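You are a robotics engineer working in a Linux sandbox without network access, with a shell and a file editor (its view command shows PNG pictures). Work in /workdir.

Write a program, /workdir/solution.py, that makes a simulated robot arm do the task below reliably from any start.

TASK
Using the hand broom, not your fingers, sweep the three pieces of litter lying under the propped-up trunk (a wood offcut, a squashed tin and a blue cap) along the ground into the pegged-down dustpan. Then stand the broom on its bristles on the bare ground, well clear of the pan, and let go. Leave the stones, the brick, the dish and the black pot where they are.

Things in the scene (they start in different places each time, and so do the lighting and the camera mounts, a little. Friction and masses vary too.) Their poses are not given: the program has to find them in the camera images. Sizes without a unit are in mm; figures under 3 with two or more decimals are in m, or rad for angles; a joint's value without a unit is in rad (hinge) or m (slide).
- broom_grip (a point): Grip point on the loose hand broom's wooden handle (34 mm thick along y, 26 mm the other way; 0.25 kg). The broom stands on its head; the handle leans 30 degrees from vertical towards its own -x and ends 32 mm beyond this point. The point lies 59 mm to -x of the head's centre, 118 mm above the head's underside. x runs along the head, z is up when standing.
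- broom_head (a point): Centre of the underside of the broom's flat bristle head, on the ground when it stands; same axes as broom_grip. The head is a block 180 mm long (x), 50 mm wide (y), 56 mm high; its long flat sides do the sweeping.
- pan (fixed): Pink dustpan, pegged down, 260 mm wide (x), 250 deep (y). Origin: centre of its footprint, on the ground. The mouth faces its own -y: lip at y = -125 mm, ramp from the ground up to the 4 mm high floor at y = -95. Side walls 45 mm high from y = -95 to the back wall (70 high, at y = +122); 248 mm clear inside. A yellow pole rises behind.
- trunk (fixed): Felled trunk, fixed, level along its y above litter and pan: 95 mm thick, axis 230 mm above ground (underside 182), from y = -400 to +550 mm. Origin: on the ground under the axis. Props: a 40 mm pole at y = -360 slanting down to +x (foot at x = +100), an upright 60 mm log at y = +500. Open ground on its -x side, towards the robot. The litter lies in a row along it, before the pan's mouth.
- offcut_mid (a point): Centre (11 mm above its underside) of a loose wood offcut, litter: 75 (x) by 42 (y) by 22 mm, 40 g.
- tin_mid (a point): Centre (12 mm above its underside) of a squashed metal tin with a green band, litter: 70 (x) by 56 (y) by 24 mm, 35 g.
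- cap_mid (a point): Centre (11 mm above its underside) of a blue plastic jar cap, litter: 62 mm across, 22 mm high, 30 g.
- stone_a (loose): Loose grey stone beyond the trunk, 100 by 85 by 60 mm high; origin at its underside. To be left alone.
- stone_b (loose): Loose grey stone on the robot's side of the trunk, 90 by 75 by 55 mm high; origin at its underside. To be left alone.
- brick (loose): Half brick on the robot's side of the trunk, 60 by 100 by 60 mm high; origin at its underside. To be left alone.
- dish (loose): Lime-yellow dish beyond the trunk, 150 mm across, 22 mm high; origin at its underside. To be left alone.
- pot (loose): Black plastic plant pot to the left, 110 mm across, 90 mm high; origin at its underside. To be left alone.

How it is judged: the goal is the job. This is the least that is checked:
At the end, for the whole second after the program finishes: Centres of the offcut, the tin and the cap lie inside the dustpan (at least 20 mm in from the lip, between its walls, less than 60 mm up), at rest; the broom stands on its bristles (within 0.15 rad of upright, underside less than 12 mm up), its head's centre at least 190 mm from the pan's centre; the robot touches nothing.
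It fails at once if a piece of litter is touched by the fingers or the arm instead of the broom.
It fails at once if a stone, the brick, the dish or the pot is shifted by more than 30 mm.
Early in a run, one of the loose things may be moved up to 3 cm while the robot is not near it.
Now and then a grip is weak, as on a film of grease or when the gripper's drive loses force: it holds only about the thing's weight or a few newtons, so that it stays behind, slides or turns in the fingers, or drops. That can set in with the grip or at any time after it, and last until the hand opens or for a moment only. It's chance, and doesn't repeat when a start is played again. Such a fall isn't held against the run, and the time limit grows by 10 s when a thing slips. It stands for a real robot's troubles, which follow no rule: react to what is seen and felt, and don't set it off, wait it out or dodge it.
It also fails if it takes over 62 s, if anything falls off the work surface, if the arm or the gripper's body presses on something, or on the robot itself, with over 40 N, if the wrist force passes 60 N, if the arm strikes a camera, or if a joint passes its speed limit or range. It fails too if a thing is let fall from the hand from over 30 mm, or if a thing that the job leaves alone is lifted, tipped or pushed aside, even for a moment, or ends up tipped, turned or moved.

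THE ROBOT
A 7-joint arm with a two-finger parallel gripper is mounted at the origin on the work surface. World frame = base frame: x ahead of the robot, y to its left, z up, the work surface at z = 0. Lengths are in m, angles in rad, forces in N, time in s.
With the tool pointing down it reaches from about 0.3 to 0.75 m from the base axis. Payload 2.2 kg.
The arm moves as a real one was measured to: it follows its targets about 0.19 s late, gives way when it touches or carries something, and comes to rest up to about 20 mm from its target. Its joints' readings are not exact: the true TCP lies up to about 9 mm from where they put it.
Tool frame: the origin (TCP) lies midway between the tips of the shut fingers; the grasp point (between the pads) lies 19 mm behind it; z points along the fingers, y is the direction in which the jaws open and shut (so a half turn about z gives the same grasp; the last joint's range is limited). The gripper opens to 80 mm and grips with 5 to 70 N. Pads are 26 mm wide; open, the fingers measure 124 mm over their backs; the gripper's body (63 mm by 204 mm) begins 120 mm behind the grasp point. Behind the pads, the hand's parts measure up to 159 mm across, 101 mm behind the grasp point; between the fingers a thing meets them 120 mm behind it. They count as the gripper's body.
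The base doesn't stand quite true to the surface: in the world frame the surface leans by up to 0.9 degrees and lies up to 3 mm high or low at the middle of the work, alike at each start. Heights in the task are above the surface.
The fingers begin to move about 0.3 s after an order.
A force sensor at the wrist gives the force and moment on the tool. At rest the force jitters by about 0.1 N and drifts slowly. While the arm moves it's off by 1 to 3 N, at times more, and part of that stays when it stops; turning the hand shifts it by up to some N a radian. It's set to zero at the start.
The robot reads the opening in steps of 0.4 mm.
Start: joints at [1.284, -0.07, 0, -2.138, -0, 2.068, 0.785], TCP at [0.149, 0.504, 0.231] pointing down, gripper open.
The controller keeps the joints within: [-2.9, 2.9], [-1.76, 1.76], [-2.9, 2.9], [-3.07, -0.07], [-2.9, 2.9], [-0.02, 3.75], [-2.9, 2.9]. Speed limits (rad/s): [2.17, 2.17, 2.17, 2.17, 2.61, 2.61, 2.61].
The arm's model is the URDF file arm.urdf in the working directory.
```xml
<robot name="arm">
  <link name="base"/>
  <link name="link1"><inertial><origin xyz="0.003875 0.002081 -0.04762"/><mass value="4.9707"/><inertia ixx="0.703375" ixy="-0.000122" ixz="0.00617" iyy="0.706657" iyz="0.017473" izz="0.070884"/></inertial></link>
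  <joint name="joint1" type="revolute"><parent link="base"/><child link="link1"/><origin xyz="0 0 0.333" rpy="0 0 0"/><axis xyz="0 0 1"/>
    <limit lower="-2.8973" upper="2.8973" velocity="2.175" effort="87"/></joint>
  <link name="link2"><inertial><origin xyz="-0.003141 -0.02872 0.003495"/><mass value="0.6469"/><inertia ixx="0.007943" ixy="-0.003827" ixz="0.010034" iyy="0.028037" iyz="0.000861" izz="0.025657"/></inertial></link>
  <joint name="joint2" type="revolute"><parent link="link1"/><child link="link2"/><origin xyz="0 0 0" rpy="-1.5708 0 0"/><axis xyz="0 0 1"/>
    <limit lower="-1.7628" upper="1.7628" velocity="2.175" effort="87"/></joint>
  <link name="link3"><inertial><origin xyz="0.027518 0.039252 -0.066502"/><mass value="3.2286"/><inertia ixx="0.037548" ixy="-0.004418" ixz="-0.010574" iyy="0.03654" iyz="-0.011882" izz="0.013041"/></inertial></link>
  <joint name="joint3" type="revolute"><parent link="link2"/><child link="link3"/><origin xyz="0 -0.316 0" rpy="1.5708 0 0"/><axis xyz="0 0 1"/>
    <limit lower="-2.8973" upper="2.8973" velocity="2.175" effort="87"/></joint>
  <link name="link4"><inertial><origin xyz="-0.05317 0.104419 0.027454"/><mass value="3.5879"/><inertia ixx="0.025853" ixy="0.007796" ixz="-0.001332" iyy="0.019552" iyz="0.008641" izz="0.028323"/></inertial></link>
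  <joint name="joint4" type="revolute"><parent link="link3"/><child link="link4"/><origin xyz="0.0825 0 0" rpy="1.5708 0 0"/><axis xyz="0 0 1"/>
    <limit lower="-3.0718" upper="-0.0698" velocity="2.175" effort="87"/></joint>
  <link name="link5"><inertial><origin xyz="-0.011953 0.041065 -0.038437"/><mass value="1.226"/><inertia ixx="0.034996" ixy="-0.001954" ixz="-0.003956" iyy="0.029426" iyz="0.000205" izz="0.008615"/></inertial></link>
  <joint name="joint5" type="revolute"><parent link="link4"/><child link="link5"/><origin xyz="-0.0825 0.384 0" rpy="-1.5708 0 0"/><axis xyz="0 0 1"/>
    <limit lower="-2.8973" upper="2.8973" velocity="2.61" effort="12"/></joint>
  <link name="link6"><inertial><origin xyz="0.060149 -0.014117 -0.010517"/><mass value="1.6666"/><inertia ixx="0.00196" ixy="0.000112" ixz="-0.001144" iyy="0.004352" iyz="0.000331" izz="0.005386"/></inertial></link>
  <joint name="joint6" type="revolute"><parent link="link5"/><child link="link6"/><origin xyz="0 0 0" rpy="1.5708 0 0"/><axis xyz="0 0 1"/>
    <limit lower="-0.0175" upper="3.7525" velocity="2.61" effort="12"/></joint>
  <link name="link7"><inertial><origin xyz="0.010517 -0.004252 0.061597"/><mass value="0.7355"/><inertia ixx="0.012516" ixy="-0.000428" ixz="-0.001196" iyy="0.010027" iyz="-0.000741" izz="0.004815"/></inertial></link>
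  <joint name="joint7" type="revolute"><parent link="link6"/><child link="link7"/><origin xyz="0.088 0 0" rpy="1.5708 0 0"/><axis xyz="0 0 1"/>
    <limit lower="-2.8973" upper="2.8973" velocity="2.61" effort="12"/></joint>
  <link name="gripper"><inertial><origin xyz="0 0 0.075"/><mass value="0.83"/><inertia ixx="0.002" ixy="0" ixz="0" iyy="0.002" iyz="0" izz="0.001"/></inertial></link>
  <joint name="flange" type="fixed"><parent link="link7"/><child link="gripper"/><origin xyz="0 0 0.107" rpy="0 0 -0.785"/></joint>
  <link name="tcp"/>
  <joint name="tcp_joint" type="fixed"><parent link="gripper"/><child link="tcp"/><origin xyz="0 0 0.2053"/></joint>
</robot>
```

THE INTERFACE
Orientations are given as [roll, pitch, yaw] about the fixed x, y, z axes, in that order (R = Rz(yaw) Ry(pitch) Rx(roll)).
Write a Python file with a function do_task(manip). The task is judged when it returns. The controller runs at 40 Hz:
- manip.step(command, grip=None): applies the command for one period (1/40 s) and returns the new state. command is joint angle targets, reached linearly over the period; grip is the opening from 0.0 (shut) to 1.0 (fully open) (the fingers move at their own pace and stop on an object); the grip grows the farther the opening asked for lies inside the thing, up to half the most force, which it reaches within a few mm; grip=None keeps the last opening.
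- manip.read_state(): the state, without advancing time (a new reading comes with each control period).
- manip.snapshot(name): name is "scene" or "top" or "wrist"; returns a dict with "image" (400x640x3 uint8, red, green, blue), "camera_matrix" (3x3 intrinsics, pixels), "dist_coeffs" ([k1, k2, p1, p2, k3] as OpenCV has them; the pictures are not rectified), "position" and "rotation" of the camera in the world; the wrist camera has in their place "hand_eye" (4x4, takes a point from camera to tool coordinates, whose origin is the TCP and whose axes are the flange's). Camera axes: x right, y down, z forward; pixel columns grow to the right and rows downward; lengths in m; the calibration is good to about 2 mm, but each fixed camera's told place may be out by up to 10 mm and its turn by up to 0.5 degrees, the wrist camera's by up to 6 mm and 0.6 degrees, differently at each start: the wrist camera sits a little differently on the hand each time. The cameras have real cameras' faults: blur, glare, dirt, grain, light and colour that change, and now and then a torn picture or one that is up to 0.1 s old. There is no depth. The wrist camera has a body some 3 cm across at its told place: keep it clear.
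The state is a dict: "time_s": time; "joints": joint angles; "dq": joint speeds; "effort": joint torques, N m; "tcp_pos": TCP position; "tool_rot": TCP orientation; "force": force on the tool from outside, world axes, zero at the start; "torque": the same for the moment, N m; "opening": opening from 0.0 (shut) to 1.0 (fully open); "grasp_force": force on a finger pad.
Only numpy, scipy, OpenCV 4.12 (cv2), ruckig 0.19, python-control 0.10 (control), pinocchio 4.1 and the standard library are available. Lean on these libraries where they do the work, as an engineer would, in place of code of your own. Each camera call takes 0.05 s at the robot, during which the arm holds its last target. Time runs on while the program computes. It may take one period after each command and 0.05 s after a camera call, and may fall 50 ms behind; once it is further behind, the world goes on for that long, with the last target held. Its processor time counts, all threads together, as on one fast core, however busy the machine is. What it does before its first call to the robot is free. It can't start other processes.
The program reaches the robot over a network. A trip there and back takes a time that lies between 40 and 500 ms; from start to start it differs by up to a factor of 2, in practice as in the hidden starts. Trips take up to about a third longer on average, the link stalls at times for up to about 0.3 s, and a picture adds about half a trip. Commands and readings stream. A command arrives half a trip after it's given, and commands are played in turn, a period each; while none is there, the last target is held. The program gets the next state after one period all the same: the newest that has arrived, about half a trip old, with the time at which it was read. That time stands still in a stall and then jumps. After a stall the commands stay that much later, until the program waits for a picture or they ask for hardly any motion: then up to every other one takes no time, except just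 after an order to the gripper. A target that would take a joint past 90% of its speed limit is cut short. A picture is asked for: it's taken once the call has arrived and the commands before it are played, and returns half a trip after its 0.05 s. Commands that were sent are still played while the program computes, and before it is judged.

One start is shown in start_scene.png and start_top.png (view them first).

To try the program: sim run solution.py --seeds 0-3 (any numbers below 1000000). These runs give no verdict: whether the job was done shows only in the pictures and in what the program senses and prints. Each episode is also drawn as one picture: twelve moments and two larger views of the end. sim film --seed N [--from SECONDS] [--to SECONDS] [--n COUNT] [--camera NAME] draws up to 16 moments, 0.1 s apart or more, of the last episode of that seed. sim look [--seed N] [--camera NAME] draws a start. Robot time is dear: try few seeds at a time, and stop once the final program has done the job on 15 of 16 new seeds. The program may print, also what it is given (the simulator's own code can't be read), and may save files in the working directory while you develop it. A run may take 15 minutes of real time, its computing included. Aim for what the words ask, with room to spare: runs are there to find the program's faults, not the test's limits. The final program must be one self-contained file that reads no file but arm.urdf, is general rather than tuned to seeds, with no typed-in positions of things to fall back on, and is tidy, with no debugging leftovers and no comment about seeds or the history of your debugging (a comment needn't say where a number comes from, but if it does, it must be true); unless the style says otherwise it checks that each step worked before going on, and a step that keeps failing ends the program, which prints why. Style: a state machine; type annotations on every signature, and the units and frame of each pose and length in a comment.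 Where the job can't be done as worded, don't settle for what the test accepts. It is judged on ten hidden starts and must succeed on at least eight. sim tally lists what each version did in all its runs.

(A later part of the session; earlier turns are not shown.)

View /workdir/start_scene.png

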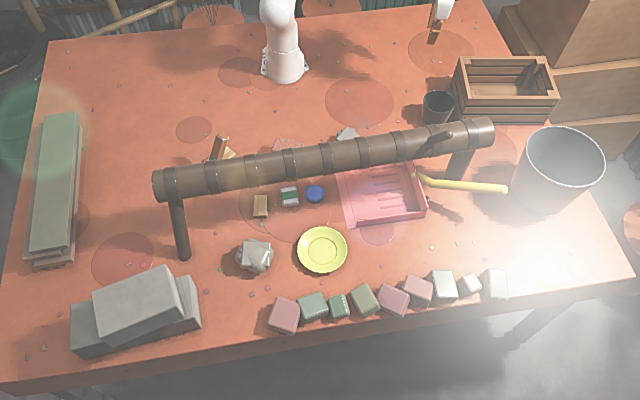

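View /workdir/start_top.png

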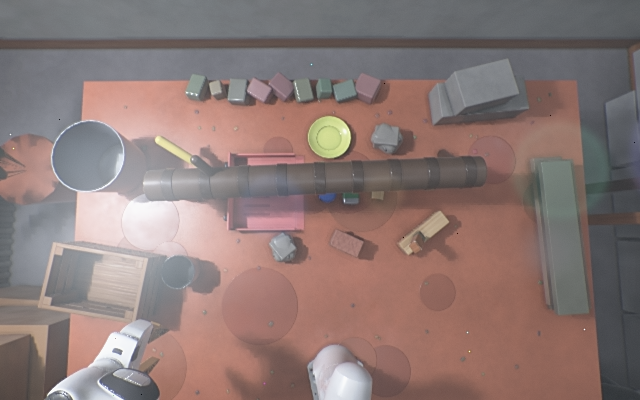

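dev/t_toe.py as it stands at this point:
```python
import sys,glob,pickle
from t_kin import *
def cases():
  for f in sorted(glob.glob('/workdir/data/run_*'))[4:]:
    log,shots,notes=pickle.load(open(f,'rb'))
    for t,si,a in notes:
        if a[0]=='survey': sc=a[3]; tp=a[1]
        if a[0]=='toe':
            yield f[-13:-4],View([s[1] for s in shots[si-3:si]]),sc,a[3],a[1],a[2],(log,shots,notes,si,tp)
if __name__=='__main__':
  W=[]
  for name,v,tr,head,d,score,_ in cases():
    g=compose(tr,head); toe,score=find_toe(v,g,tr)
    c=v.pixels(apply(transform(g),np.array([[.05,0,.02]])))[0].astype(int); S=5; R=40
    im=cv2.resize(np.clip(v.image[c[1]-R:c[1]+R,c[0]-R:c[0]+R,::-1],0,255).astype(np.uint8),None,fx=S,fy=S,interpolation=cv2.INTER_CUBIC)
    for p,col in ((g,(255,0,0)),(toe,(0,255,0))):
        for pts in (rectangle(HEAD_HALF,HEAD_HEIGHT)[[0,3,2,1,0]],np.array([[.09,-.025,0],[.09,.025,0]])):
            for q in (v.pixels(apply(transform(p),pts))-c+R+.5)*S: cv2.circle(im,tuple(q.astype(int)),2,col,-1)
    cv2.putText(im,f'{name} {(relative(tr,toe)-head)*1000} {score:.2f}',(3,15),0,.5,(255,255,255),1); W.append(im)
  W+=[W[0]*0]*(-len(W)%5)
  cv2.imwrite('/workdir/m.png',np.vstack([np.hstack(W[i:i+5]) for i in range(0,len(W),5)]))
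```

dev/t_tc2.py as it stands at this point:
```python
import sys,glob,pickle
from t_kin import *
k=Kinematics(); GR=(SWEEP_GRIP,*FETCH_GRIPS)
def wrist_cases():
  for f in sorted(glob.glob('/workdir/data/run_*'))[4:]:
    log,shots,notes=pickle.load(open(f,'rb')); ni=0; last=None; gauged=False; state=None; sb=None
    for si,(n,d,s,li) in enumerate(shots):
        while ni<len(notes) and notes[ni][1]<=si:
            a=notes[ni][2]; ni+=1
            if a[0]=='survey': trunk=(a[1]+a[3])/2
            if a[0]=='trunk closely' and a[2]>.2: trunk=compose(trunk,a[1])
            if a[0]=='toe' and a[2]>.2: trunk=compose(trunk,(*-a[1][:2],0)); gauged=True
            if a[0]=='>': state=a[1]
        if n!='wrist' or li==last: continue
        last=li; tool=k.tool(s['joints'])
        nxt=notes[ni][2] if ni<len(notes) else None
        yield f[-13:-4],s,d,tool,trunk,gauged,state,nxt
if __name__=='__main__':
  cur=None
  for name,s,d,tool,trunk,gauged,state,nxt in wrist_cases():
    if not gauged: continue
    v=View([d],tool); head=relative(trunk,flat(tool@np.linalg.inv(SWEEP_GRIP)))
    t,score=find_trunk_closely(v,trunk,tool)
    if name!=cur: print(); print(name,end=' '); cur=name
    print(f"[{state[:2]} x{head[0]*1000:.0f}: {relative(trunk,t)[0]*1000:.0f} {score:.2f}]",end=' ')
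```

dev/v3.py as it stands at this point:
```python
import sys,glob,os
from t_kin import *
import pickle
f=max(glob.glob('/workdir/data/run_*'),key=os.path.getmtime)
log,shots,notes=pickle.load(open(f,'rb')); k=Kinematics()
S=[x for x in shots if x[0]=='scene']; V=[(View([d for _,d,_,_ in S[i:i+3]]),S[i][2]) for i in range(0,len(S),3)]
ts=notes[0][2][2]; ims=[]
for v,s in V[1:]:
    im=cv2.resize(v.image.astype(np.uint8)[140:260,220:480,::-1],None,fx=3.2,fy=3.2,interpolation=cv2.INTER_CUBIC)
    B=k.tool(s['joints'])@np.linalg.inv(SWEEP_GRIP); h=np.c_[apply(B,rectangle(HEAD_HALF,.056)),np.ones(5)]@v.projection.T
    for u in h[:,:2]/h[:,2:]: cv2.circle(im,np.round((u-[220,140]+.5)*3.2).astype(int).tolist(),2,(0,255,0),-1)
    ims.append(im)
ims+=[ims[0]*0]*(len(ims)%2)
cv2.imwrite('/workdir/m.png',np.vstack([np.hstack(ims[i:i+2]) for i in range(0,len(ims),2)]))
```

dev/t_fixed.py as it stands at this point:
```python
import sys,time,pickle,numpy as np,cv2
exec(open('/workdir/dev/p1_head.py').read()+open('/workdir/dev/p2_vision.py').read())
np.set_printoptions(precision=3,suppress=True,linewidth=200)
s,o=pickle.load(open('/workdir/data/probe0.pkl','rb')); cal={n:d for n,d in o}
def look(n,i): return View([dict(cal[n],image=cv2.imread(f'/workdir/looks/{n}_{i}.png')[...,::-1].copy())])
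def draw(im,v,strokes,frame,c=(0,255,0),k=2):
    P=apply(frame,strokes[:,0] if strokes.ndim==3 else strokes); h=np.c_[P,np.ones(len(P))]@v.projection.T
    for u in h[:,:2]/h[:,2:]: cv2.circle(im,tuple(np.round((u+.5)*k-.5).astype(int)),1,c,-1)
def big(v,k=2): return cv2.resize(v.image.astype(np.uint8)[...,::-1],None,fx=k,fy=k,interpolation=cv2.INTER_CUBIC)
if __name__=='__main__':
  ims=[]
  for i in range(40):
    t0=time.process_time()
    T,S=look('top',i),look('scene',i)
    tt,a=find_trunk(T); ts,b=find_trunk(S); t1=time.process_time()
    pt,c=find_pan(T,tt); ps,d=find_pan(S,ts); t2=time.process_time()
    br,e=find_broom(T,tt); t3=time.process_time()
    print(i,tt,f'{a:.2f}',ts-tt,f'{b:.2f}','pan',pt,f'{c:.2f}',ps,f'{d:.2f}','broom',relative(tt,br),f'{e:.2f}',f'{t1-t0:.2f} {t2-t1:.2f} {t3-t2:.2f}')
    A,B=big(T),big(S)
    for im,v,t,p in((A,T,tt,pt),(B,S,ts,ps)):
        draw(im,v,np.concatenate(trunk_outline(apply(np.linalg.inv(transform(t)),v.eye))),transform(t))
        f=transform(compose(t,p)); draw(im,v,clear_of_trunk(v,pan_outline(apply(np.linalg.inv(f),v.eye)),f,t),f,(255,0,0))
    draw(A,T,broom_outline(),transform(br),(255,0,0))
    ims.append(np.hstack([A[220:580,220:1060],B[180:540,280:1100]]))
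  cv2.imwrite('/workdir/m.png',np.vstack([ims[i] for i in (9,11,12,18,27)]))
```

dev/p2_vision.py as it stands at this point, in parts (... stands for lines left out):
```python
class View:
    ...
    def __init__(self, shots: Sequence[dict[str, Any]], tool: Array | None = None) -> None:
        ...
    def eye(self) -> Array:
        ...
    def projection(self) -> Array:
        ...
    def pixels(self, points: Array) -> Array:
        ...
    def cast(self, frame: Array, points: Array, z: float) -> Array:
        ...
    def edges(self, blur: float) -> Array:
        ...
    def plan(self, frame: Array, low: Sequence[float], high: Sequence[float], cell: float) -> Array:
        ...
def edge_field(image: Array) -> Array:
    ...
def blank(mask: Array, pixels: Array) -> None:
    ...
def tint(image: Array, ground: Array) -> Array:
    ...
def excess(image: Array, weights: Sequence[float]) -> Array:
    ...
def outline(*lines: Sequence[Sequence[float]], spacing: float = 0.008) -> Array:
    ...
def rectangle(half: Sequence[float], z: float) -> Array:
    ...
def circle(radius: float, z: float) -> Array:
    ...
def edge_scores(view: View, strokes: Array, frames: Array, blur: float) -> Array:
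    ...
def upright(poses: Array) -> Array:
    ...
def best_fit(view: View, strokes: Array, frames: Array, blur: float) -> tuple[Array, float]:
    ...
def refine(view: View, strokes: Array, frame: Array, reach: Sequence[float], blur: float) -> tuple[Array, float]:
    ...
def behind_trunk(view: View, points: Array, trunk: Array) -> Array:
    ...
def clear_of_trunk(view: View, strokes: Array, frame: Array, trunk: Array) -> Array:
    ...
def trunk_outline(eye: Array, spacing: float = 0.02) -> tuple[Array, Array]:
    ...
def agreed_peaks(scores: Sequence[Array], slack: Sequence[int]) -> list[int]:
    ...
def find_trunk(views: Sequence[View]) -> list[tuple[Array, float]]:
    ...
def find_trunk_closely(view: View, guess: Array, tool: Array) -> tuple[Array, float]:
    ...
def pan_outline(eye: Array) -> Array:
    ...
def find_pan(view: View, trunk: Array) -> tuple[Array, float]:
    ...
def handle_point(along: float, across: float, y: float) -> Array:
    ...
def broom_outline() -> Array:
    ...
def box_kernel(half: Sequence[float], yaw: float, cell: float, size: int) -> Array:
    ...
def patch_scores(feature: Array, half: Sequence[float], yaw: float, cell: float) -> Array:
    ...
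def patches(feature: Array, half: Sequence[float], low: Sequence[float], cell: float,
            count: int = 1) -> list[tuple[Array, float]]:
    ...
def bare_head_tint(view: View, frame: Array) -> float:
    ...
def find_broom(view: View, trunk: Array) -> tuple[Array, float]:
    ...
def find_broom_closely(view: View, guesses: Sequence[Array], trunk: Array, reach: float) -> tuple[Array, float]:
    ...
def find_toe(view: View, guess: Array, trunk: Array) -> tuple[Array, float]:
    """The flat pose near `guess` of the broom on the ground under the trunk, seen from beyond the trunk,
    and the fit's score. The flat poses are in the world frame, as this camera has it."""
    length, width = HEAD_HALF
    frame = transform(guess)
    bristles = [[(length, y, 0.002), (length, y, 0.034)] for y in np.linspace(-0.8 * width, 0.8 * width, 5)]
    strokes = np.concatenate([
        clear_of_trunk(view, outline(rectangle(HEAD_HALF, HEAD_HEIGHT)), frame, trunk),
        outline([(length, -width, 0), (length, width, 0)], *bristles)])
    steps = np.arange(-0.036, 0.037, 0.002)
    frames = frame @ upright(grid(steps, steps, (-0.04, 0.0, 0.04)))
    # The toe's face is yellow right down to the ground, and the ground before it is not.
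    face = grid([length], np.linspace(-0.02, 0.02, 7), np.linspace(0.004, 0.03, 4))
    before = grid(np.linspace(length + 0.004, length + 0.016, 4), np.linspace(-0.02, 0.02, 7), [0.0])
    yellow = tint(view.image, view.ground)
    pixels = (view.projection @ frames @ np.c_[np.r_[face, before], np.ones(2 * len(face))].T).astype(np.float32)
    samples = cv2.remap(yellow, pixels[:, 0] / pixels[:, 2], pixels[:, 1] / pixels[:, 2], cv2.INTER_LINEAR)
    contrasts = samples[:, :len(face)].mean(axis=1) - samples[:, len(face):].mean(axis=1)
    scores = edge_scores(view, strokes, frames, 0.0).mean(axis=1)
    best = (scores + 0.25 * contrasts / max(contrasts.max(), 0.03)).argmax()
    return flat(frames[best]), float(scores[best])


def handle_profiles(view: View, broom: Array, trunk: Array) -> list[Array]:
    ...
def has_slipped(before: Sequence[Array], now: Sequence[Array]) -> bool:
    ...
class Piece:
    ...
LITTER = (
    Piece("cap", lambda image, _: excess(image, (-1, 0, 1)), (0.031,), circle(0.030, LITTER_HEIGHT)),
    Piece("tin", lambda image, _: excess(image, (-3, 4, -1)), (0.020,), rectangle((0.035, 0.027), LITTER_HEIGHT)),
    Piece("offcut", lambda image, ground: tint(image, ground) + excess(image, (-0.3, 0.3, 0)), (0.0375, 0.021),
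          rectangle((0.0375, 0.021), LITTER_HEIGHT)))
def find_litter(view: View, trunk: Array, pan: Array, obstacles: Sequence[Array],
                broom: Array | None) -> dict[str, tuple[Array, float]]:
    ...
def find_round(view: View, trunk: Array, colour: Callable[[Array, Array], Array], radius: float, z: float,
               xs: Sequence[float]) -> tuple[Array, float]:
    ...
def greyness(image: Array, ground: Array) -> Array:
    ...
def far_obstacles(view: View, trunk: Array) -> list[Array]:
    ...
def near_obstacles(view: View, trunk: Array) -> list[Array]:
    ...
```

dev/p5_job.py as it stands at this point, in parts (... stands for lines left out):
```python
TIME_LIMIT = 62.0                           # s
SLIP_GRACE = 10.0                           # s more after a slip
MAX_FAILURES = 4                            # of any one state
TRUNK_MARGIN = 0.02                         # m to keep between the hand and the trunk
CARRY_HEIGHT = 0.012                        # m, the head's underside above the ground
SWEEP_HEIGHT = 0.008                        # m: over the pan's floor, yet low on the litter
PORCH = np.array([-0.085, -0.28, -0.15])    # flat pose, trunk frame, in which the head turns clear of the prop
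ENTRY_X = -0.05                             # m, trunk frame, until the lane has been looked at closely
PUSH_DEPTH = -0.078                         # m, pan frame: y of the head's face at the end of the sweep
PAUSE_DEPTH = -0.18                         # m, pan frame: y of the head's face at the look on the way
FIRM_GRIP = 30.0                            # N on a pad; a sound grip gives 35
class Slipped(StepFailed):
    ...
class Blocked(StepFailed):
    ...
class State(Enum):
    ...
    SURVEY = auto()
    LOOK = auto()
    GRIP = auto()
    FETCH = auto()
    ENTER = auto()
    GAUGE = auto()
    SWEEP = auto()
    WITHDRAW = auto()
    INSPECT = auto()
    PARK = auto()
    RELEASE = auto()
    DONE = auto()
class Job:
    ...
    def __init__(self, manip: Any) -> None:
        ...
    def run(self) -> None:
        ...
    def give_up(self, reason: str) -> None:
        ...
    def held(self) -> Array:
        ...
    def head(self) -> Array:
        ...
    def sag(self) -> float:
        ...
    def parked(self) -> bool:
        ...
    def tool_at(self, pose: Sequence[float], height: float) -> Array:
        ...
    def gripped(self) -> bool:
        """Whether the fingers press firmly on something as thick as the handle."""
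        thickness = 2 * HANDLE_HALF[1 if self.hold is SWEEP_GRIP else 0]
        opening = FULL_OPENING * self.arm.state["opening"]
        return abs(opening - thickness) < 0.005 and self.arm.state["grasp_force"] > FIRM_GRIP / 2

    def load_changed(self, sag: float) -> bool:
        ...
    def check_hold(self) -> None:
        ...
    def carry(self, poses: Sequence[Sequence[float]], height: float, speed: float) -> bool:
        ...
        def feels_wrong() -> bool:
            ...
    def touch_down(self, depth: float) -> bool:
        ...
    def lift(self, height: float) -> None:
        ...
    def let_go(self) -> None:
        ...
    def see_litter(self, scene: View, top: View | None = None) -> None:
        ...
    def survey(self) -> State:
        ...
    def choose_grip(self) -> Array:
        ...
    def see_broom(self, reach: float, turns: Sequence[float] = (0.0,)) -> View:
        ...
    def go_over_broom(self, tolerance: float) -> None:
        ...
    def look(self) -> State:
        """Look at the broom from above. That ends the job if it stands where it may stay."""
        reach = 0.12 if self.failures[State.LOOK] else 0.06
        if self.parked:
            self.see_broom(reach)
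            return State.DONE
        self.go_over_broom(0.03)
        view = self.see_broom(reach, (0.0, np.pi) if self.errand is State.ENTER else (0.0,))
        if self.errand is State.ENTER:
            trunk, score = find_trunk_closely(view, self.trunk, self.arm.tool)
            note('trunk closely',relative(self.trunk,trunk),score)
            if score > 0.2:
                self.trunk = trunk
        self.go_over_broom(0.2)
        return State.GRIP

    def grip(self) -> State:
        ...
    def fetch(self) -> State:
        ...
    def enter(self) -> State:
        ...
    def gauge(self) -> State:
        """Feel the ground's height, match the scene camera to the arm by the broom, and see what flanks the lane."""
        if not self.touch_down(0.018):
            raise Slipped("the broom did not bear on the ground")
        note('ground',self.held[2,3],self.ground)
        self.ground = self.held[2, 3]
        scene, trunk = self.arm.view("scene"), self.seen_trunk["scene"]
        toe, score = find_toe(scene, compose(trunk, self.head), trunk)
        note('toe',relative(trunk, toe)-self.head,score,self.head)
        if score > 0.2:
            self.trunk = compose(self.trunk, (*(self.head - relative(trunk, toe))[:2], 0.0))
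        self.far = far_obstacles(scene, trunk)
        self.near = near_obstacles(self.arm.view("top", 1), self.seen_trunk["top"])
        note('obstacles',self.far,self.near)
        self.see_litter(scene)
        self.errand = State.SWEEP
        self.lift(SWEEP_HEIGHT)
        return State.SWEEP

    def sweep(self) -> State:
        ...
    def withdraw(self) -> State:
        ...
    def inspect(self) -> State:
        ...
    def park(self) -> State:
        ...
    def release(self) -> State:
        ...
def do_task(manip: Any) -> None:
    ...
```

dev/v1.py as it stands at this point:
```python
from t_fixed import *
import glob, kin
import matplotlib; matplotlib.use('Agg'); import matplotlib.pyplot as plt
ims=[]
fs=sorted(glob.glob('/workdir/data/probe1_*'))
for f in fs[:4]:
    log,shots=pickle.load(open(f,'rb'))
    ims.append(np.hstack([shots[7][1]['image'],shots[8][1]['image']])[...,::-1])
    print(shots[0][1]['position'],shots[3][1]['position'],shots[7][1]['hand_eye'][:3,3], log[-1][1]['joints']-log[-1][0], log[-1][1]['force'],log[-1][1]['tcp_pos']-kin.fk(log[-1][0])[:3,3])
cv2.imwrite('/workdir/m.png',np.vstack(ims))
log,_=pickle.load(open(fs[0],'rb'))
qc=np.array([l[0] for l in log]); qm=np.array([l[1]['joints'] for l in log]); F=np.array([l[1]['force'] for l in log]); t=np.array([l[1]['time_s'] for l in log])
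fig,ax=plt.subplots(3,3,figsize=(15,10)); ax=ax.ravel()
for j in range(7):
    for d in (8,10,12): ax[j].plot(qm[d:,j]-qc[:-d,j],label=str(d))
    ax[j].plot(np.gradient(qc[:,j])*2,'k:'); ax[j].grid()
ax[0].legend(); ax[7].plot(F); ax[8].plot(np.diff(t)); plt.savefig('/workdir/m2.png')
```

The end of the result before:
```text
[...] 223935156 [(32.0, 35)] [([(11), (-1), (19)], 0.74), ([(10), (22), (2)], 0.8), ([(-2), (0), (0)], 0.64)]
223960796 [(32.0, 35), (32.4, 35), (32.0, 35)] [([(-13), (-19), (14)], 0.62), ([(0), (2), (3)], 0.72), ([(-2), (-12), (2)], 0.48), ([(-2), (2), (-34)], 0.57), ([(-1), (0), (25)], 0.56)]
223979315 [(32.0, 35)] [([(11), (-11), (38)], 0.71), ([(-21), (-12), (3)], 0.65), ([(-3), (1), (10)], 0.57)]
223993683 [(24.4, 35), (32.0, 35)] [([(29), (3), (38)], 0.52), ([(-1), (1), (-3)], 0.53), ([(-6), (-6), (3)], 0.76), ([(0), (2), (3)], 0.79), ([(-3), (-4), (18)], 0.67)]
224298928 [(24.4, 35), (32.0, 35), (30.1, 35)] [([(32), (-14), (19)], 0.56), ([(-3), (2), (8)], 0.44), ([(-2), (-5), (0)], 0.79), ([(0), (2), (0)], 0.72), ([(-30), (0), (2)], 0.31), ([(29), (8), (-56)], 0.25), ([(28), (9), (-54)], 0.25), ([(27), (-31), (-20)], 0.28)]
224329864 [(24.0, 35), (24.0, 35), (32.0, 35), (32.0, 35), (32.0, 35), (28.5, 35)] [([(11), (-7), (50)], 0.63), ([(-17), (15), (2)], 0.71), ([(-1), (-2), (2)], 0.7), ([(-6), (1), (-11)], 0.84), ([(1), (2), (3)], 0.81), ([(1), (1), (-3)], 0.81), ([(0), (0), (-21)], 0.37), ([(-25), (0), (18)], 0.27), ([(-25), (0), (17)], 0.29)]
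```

```bash
cd /workdir/dev; cat > t_toe2.py <<'E'
from t_toe import *
import matplotlib; matplotlib.use('Agg'); import matplotlib.pyplot as plt
fig,ax=plt.subplots(4,5,figsize=(20,13)); ax=ax.ravel()
for i,(name,view,trunk,head,d,score,_) in enumerate(cases()):
    guess=compose(trunk,head); length,width=HEAD_HALF; frame=transform(guess)
    steps=np.arange(-0.040,0.041,0.002); frames=frame@upright(grid(steps,steps,(-0.04,0,0.04)))
    st=clear_of_trunk(view,outline(rectangle(HEAD_HALF,HEAD_HEIGHT)),frame,trunk)
    end=outline([(length,-width,HEAD_HEIGHT),(length,width,HEAD_HEIGHT)])
    br=outline(*[[(length, y, 0.004), (length, y, 0.04)] for y in np.linspace(-0.8 * width, 0.8 * width, 5)])
    def samp(f,pts):
        p=(view.projection@frames@np.c_[pts,np.ones(len(pts))].T).astype(np.float32)
        return cv2.remap(f,p[:,0]/p[:,2],p[:,1]/p[:,2],cv2.INTER_LINEAR).mean(1)
    ys=np.linspace(-.02,.02,7)
    top=grid(np.linspace(length-.022,length-.003,5),ys,[HEAD_HEIGHT]); face=grid([length],ys,np.linspace(.015,.048,5))
    gr=excess(view.image,(-1,1,0)); lg=np.log(view.image[...,1]+20)
    e=edge_scores(view,st,frames,0.0).mean(1); j=np.unravel_index(e.argmax(),(41,41,3))
    P=lambda s:s.reshape(41,41,3)[:,j[1],j[2]]
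    a=ax[i]; a.plot(steps*1e3,P(e),'k',label='rect'); a.plot(steps*1e3,P(edge_scores(view,br,frames,0.0).mean(1)),'c',label='bristles')
    a.plot(steps*1e3,P(samp(gr,top)-samp(gr,face))*3,'g',label='G-R'); a.plot(steps*1e3,P(samp(lg,top)-samp(lg,face)),'r',label='logG'); a.set_title(f'{name} {d[0]*1e3:.0f}'); a.grid()
ax[0].legend(); plt.tight_layout(); plt.savefig('/workdir/m.png',dpi=80)
E
python3 t_toe2.py
```

View /workdir/m.png

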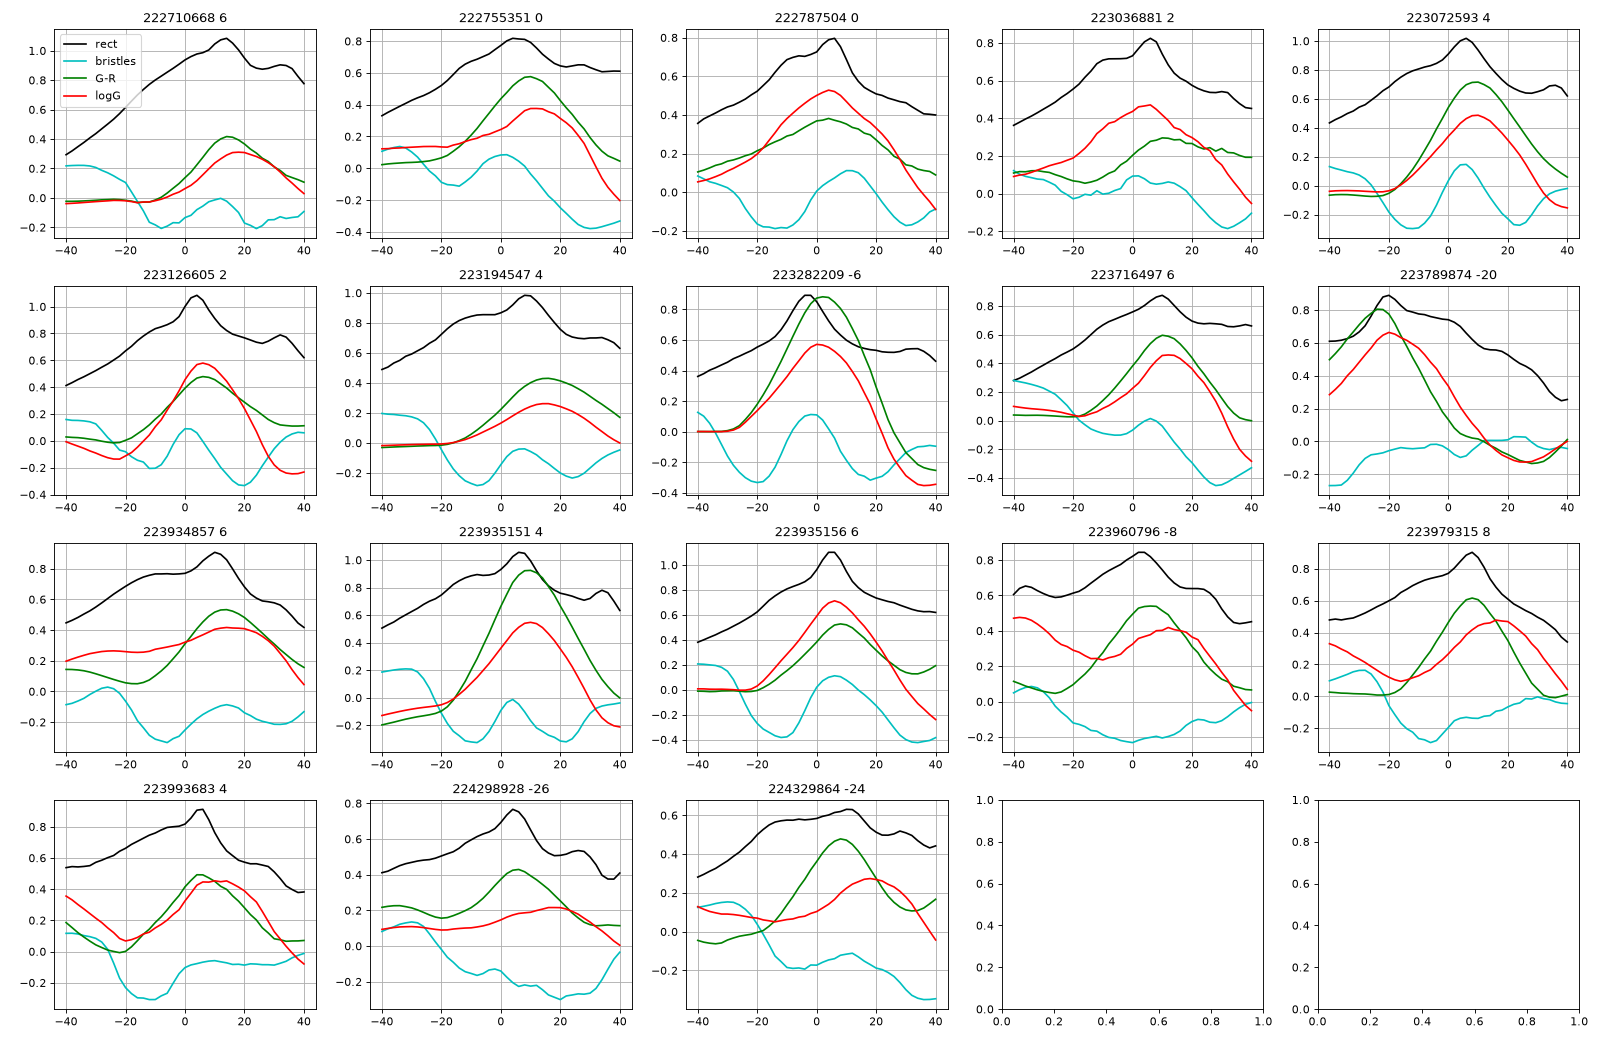

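```bash
cd /workdir && python3 - <<'E'
def sub(f,a,b):
    s=open(f).read(); assert s.count(a)==1,(f,a,s.count(a)); open(f,'w').write(s.replace(a,b))
s=open('dev/p2_vision.py').read()
i=s.index('    length, width = HEAD_HALF\n    frame = transform(guess)\n    bristles'); j=s.index('    scores = edge_scores(view, strokes, frames, 0.0).mean(axis=1)\n    best = (scores')
s=s[:i]+'''    strokes = clear_of_trunk(view, outline(rectangle(HEAD_HALF, HEAD_HEIGHT)), transform(guess), trunk)
    steps = np.arange(-0.030, 0.031, 0.002)
    frames = transform(guess) @ upright(grid(steps, steps, (-0.03, 0.0, 0.03)))
    # In light and shade alike, the head's top is less red than the bristles below its end.
    across = np.linspace(-0.02, 0.02, 7)
    top = grid(HEAD_HALF[0] - np.linspace(0.003, 0.022, 5), across, [HEAD_HEIGHT])
    face = grid([HEAD_HALF[0]], across, np.linspace(0.015, 0.048, 5))
    pixels = (view.projection @ frames @ np.c_[np.r_[top, face], np.ones(2 * len(top))].T).astype(np.float32)
    samples = cv2.remap(excess(view.image, (-1, 1, 0)), pixels[:, 0] / pixels[:, 2], pixels[:, 1] / pixels[:, 2],
                        cv2.INTER_LINEAR)
    contrasts = samples[:, :len(top)].mean(axis=1) - samples[:, len(top):].mean(axis=1)
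'''+s[j:]
open('dev/p2_vision.py','w').write(s)
sub('dev/p5_job.py','''        if score > 0.2:
            self.trunk = compose(self.trunk, (*(self.head - relative(trunk, toe))[:2], 0.0))
''','''        if score > 0.35:
            x, y, _ = self.head - relative(trunk, toe)
            self.trunk = compose(self.trunk, (min(x, TRUNK_MARGIN / 2), y, 0.0))    # +x takes the hand nearer
''')
sub('dev/p5_job.py','''        """Whether the fingers press firmly on something as thick as the handle."""
        thickness = 2 * HANDLE_HALF[1 if self.hold is SWEEP_GRIP else 0]
        opening = FULL_OPENING * self.arm.state["opening"]
        return abs(opening - thickness) < 0.005 and self.arm.state["grasp_force"] > FIRM_GRIP / 2
''','''        """Whether the fingers press firmly on the handle; they shut farther when only their tips hold it."""
        thickness = 2 * HANDLE_HALF[1 if self.hold is SWEEP_GRIP else 0]
        squeeze = thickness - FULL_OPENING * self.arm.state["opening"]
        return -0.003 < squeeze < 0.0032 and self.arm.state["grasp_force"] > FIRM_GRIP / 2
''')
E
cd dev; python3 t_toe.py; cat > t_regrip.py <<'E'
from t_tc2 import *
W=[]
for name,s,d,tool,trunk,gauged,state,nxt in wrist_cases():
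    if not gauged or state not in('GRIP','LOOK') or nxt is None or nxt[0]!='see broom' or s['opening']<.9: continue
    v=View([d],tool); guess=nxt[1]-nxt[2]; h=relative(trunk,guess)
    if h[0]<-.075: continue
    t,sc=find_trunk_closely(v,trunk,tool); out=[]
    for e in (-.02,-.01,0,.005,.01,.015,.02):
        b,score=find_broom_closely(v,[guess],compose(t,(e,0,0)),.04); out.append(f'{(relative(guess,b)[:2]*1e3).round()} {score:.2f}')
        if e==0: b0=b
    print(name,f"{s['time_s']:.1f} x{relative(t,guess)[0]*1e3:.0f}",*out,sep=' | ')
    im=np.clip(v.image[...,::-1],0,255).astype(np.uint8).copy()
    for q in v.pixels(apply(transform(b0),clear_of_trunk(v,broom_outline(),transform(b0),t)[:,0])): cv2.circle(im,tuple(q.astype(int)),1,(0,255,0),-1)
    cv2.putText(im,f"{name} {s['time_s']:.1f}",(130,25),0,.7,(255,255,255),2); W.append(im[:,120:560])
W+=[W[0]*0]*(-len(W)%4)
cv2.imwrite('/workdir/m2.png',np.vstack([np.hstack(W[i:i+4]) for i in range(0,len(W),4)]))
E
python3 t_regrip.py
```

View /workdir/m.png

View /workdir/m2.png

```text
222787504 | 32.5 x2 | [-1. -3.] 0.77 | [-1. -3.] 0.65 | [-1. -2.] 0.64 | [-1. -3.] 0.64 | [-1. -4.] 0.64 | [-1. -4.] 0.62 | [-1. -4.] 0.59
222787504 | 33.9 x3 | [-1.  2.] 0.82 | [-1.  1.] 0.73 | [-1.  2.] 0.65 | [-1.  2.] 0.62 | [-1.  2.] 0.63 | [-1.  2.] 0.61 | [-1.  2.] 0.59
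223716497 | 48.8 x-6 | [-7. -3.] 0.56 | [-7. -3.] 0.52 | [-7. -2.] 0.55 | [-7. -3.] 0.54 | [-7. -3.] 0.54 | [-7. -3.] 0.54 | [-7. -3.] 0.51
223789874 | 58.0 x-51 | [13.  7.] 0.46 | [-23.   3.] 0.52 | [-23.   3.] 0.53 | [-22.   3.] 0.50 | [-22.   3.] 0.50 | [-22.   3.] 0.50 | [-22.   3.] 0.50
223960796 | 26.2 x19 | [0. 0.] 0.00 | [0. 0.] 0.00 | [-46.   7.] 0.36 | [ -1. -14.] 0.26 | [-14.  35.] 0.23 | [-41.  34.] 0.23 | [-41.  34.] 0.25
223960796 | 38.2 x1 | [-7. -3.] 0.35 | [-2.  2.] 0.57 | [-2.  1.] 0.55 | [-2.  2.] 0.56 | [-2.  2.] 0.56 | [-2.  2.] 0.53 | [-2.  2.] 0.52
224298928 | 34.0 x29 | [0. 0.] 0.00 | [0. 0.] 0.00 | [0. 0.] 0.00 | [-1.  0.] 0.77 | [-1. -1.] 0.67 | [-1. -1.] 0.45 | [-30.  -1.] 0.32
224298928 | 44.6 x24 | [0. 0.] 0.00 | [0. 0.] 0.00 | [27. -6.] 0.33 | [27. 16.] 0.34 | [28.  7.] 0.23 | [28.  9.] 0.24 | [28. 10.] 0.25
224298928 | 47.7 x22 | [0. 0.] 0.00 | [0. 0.] 0.00 | [ 29. -32.] 0.43 | [39. 19.] 0.31 | [ 29. -28.] 0.33 | [ 29. -28.] 0.31 | [45.  5.] 0.22
224329864 | 57.0 x22 | [0. 0.] 0.00 | [0. 0.] 0.00 | [-0.  1.] 0.75 | [-0.  1.] 0.64 | [-0.  0.] 0.63 | [-0. -0.] 0.47 | [-0. -0.] 0.40
224329864 | 65.2 x26 | [0. 0.] 0.00 | [0. 0.] 0.00 | [0. 0.] 0.00 | [-2.  1.] 0.72 | [-2.  1.] 0.61 | [-25.  -0.] 0.31 | [-25.   0.] 0.32
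```

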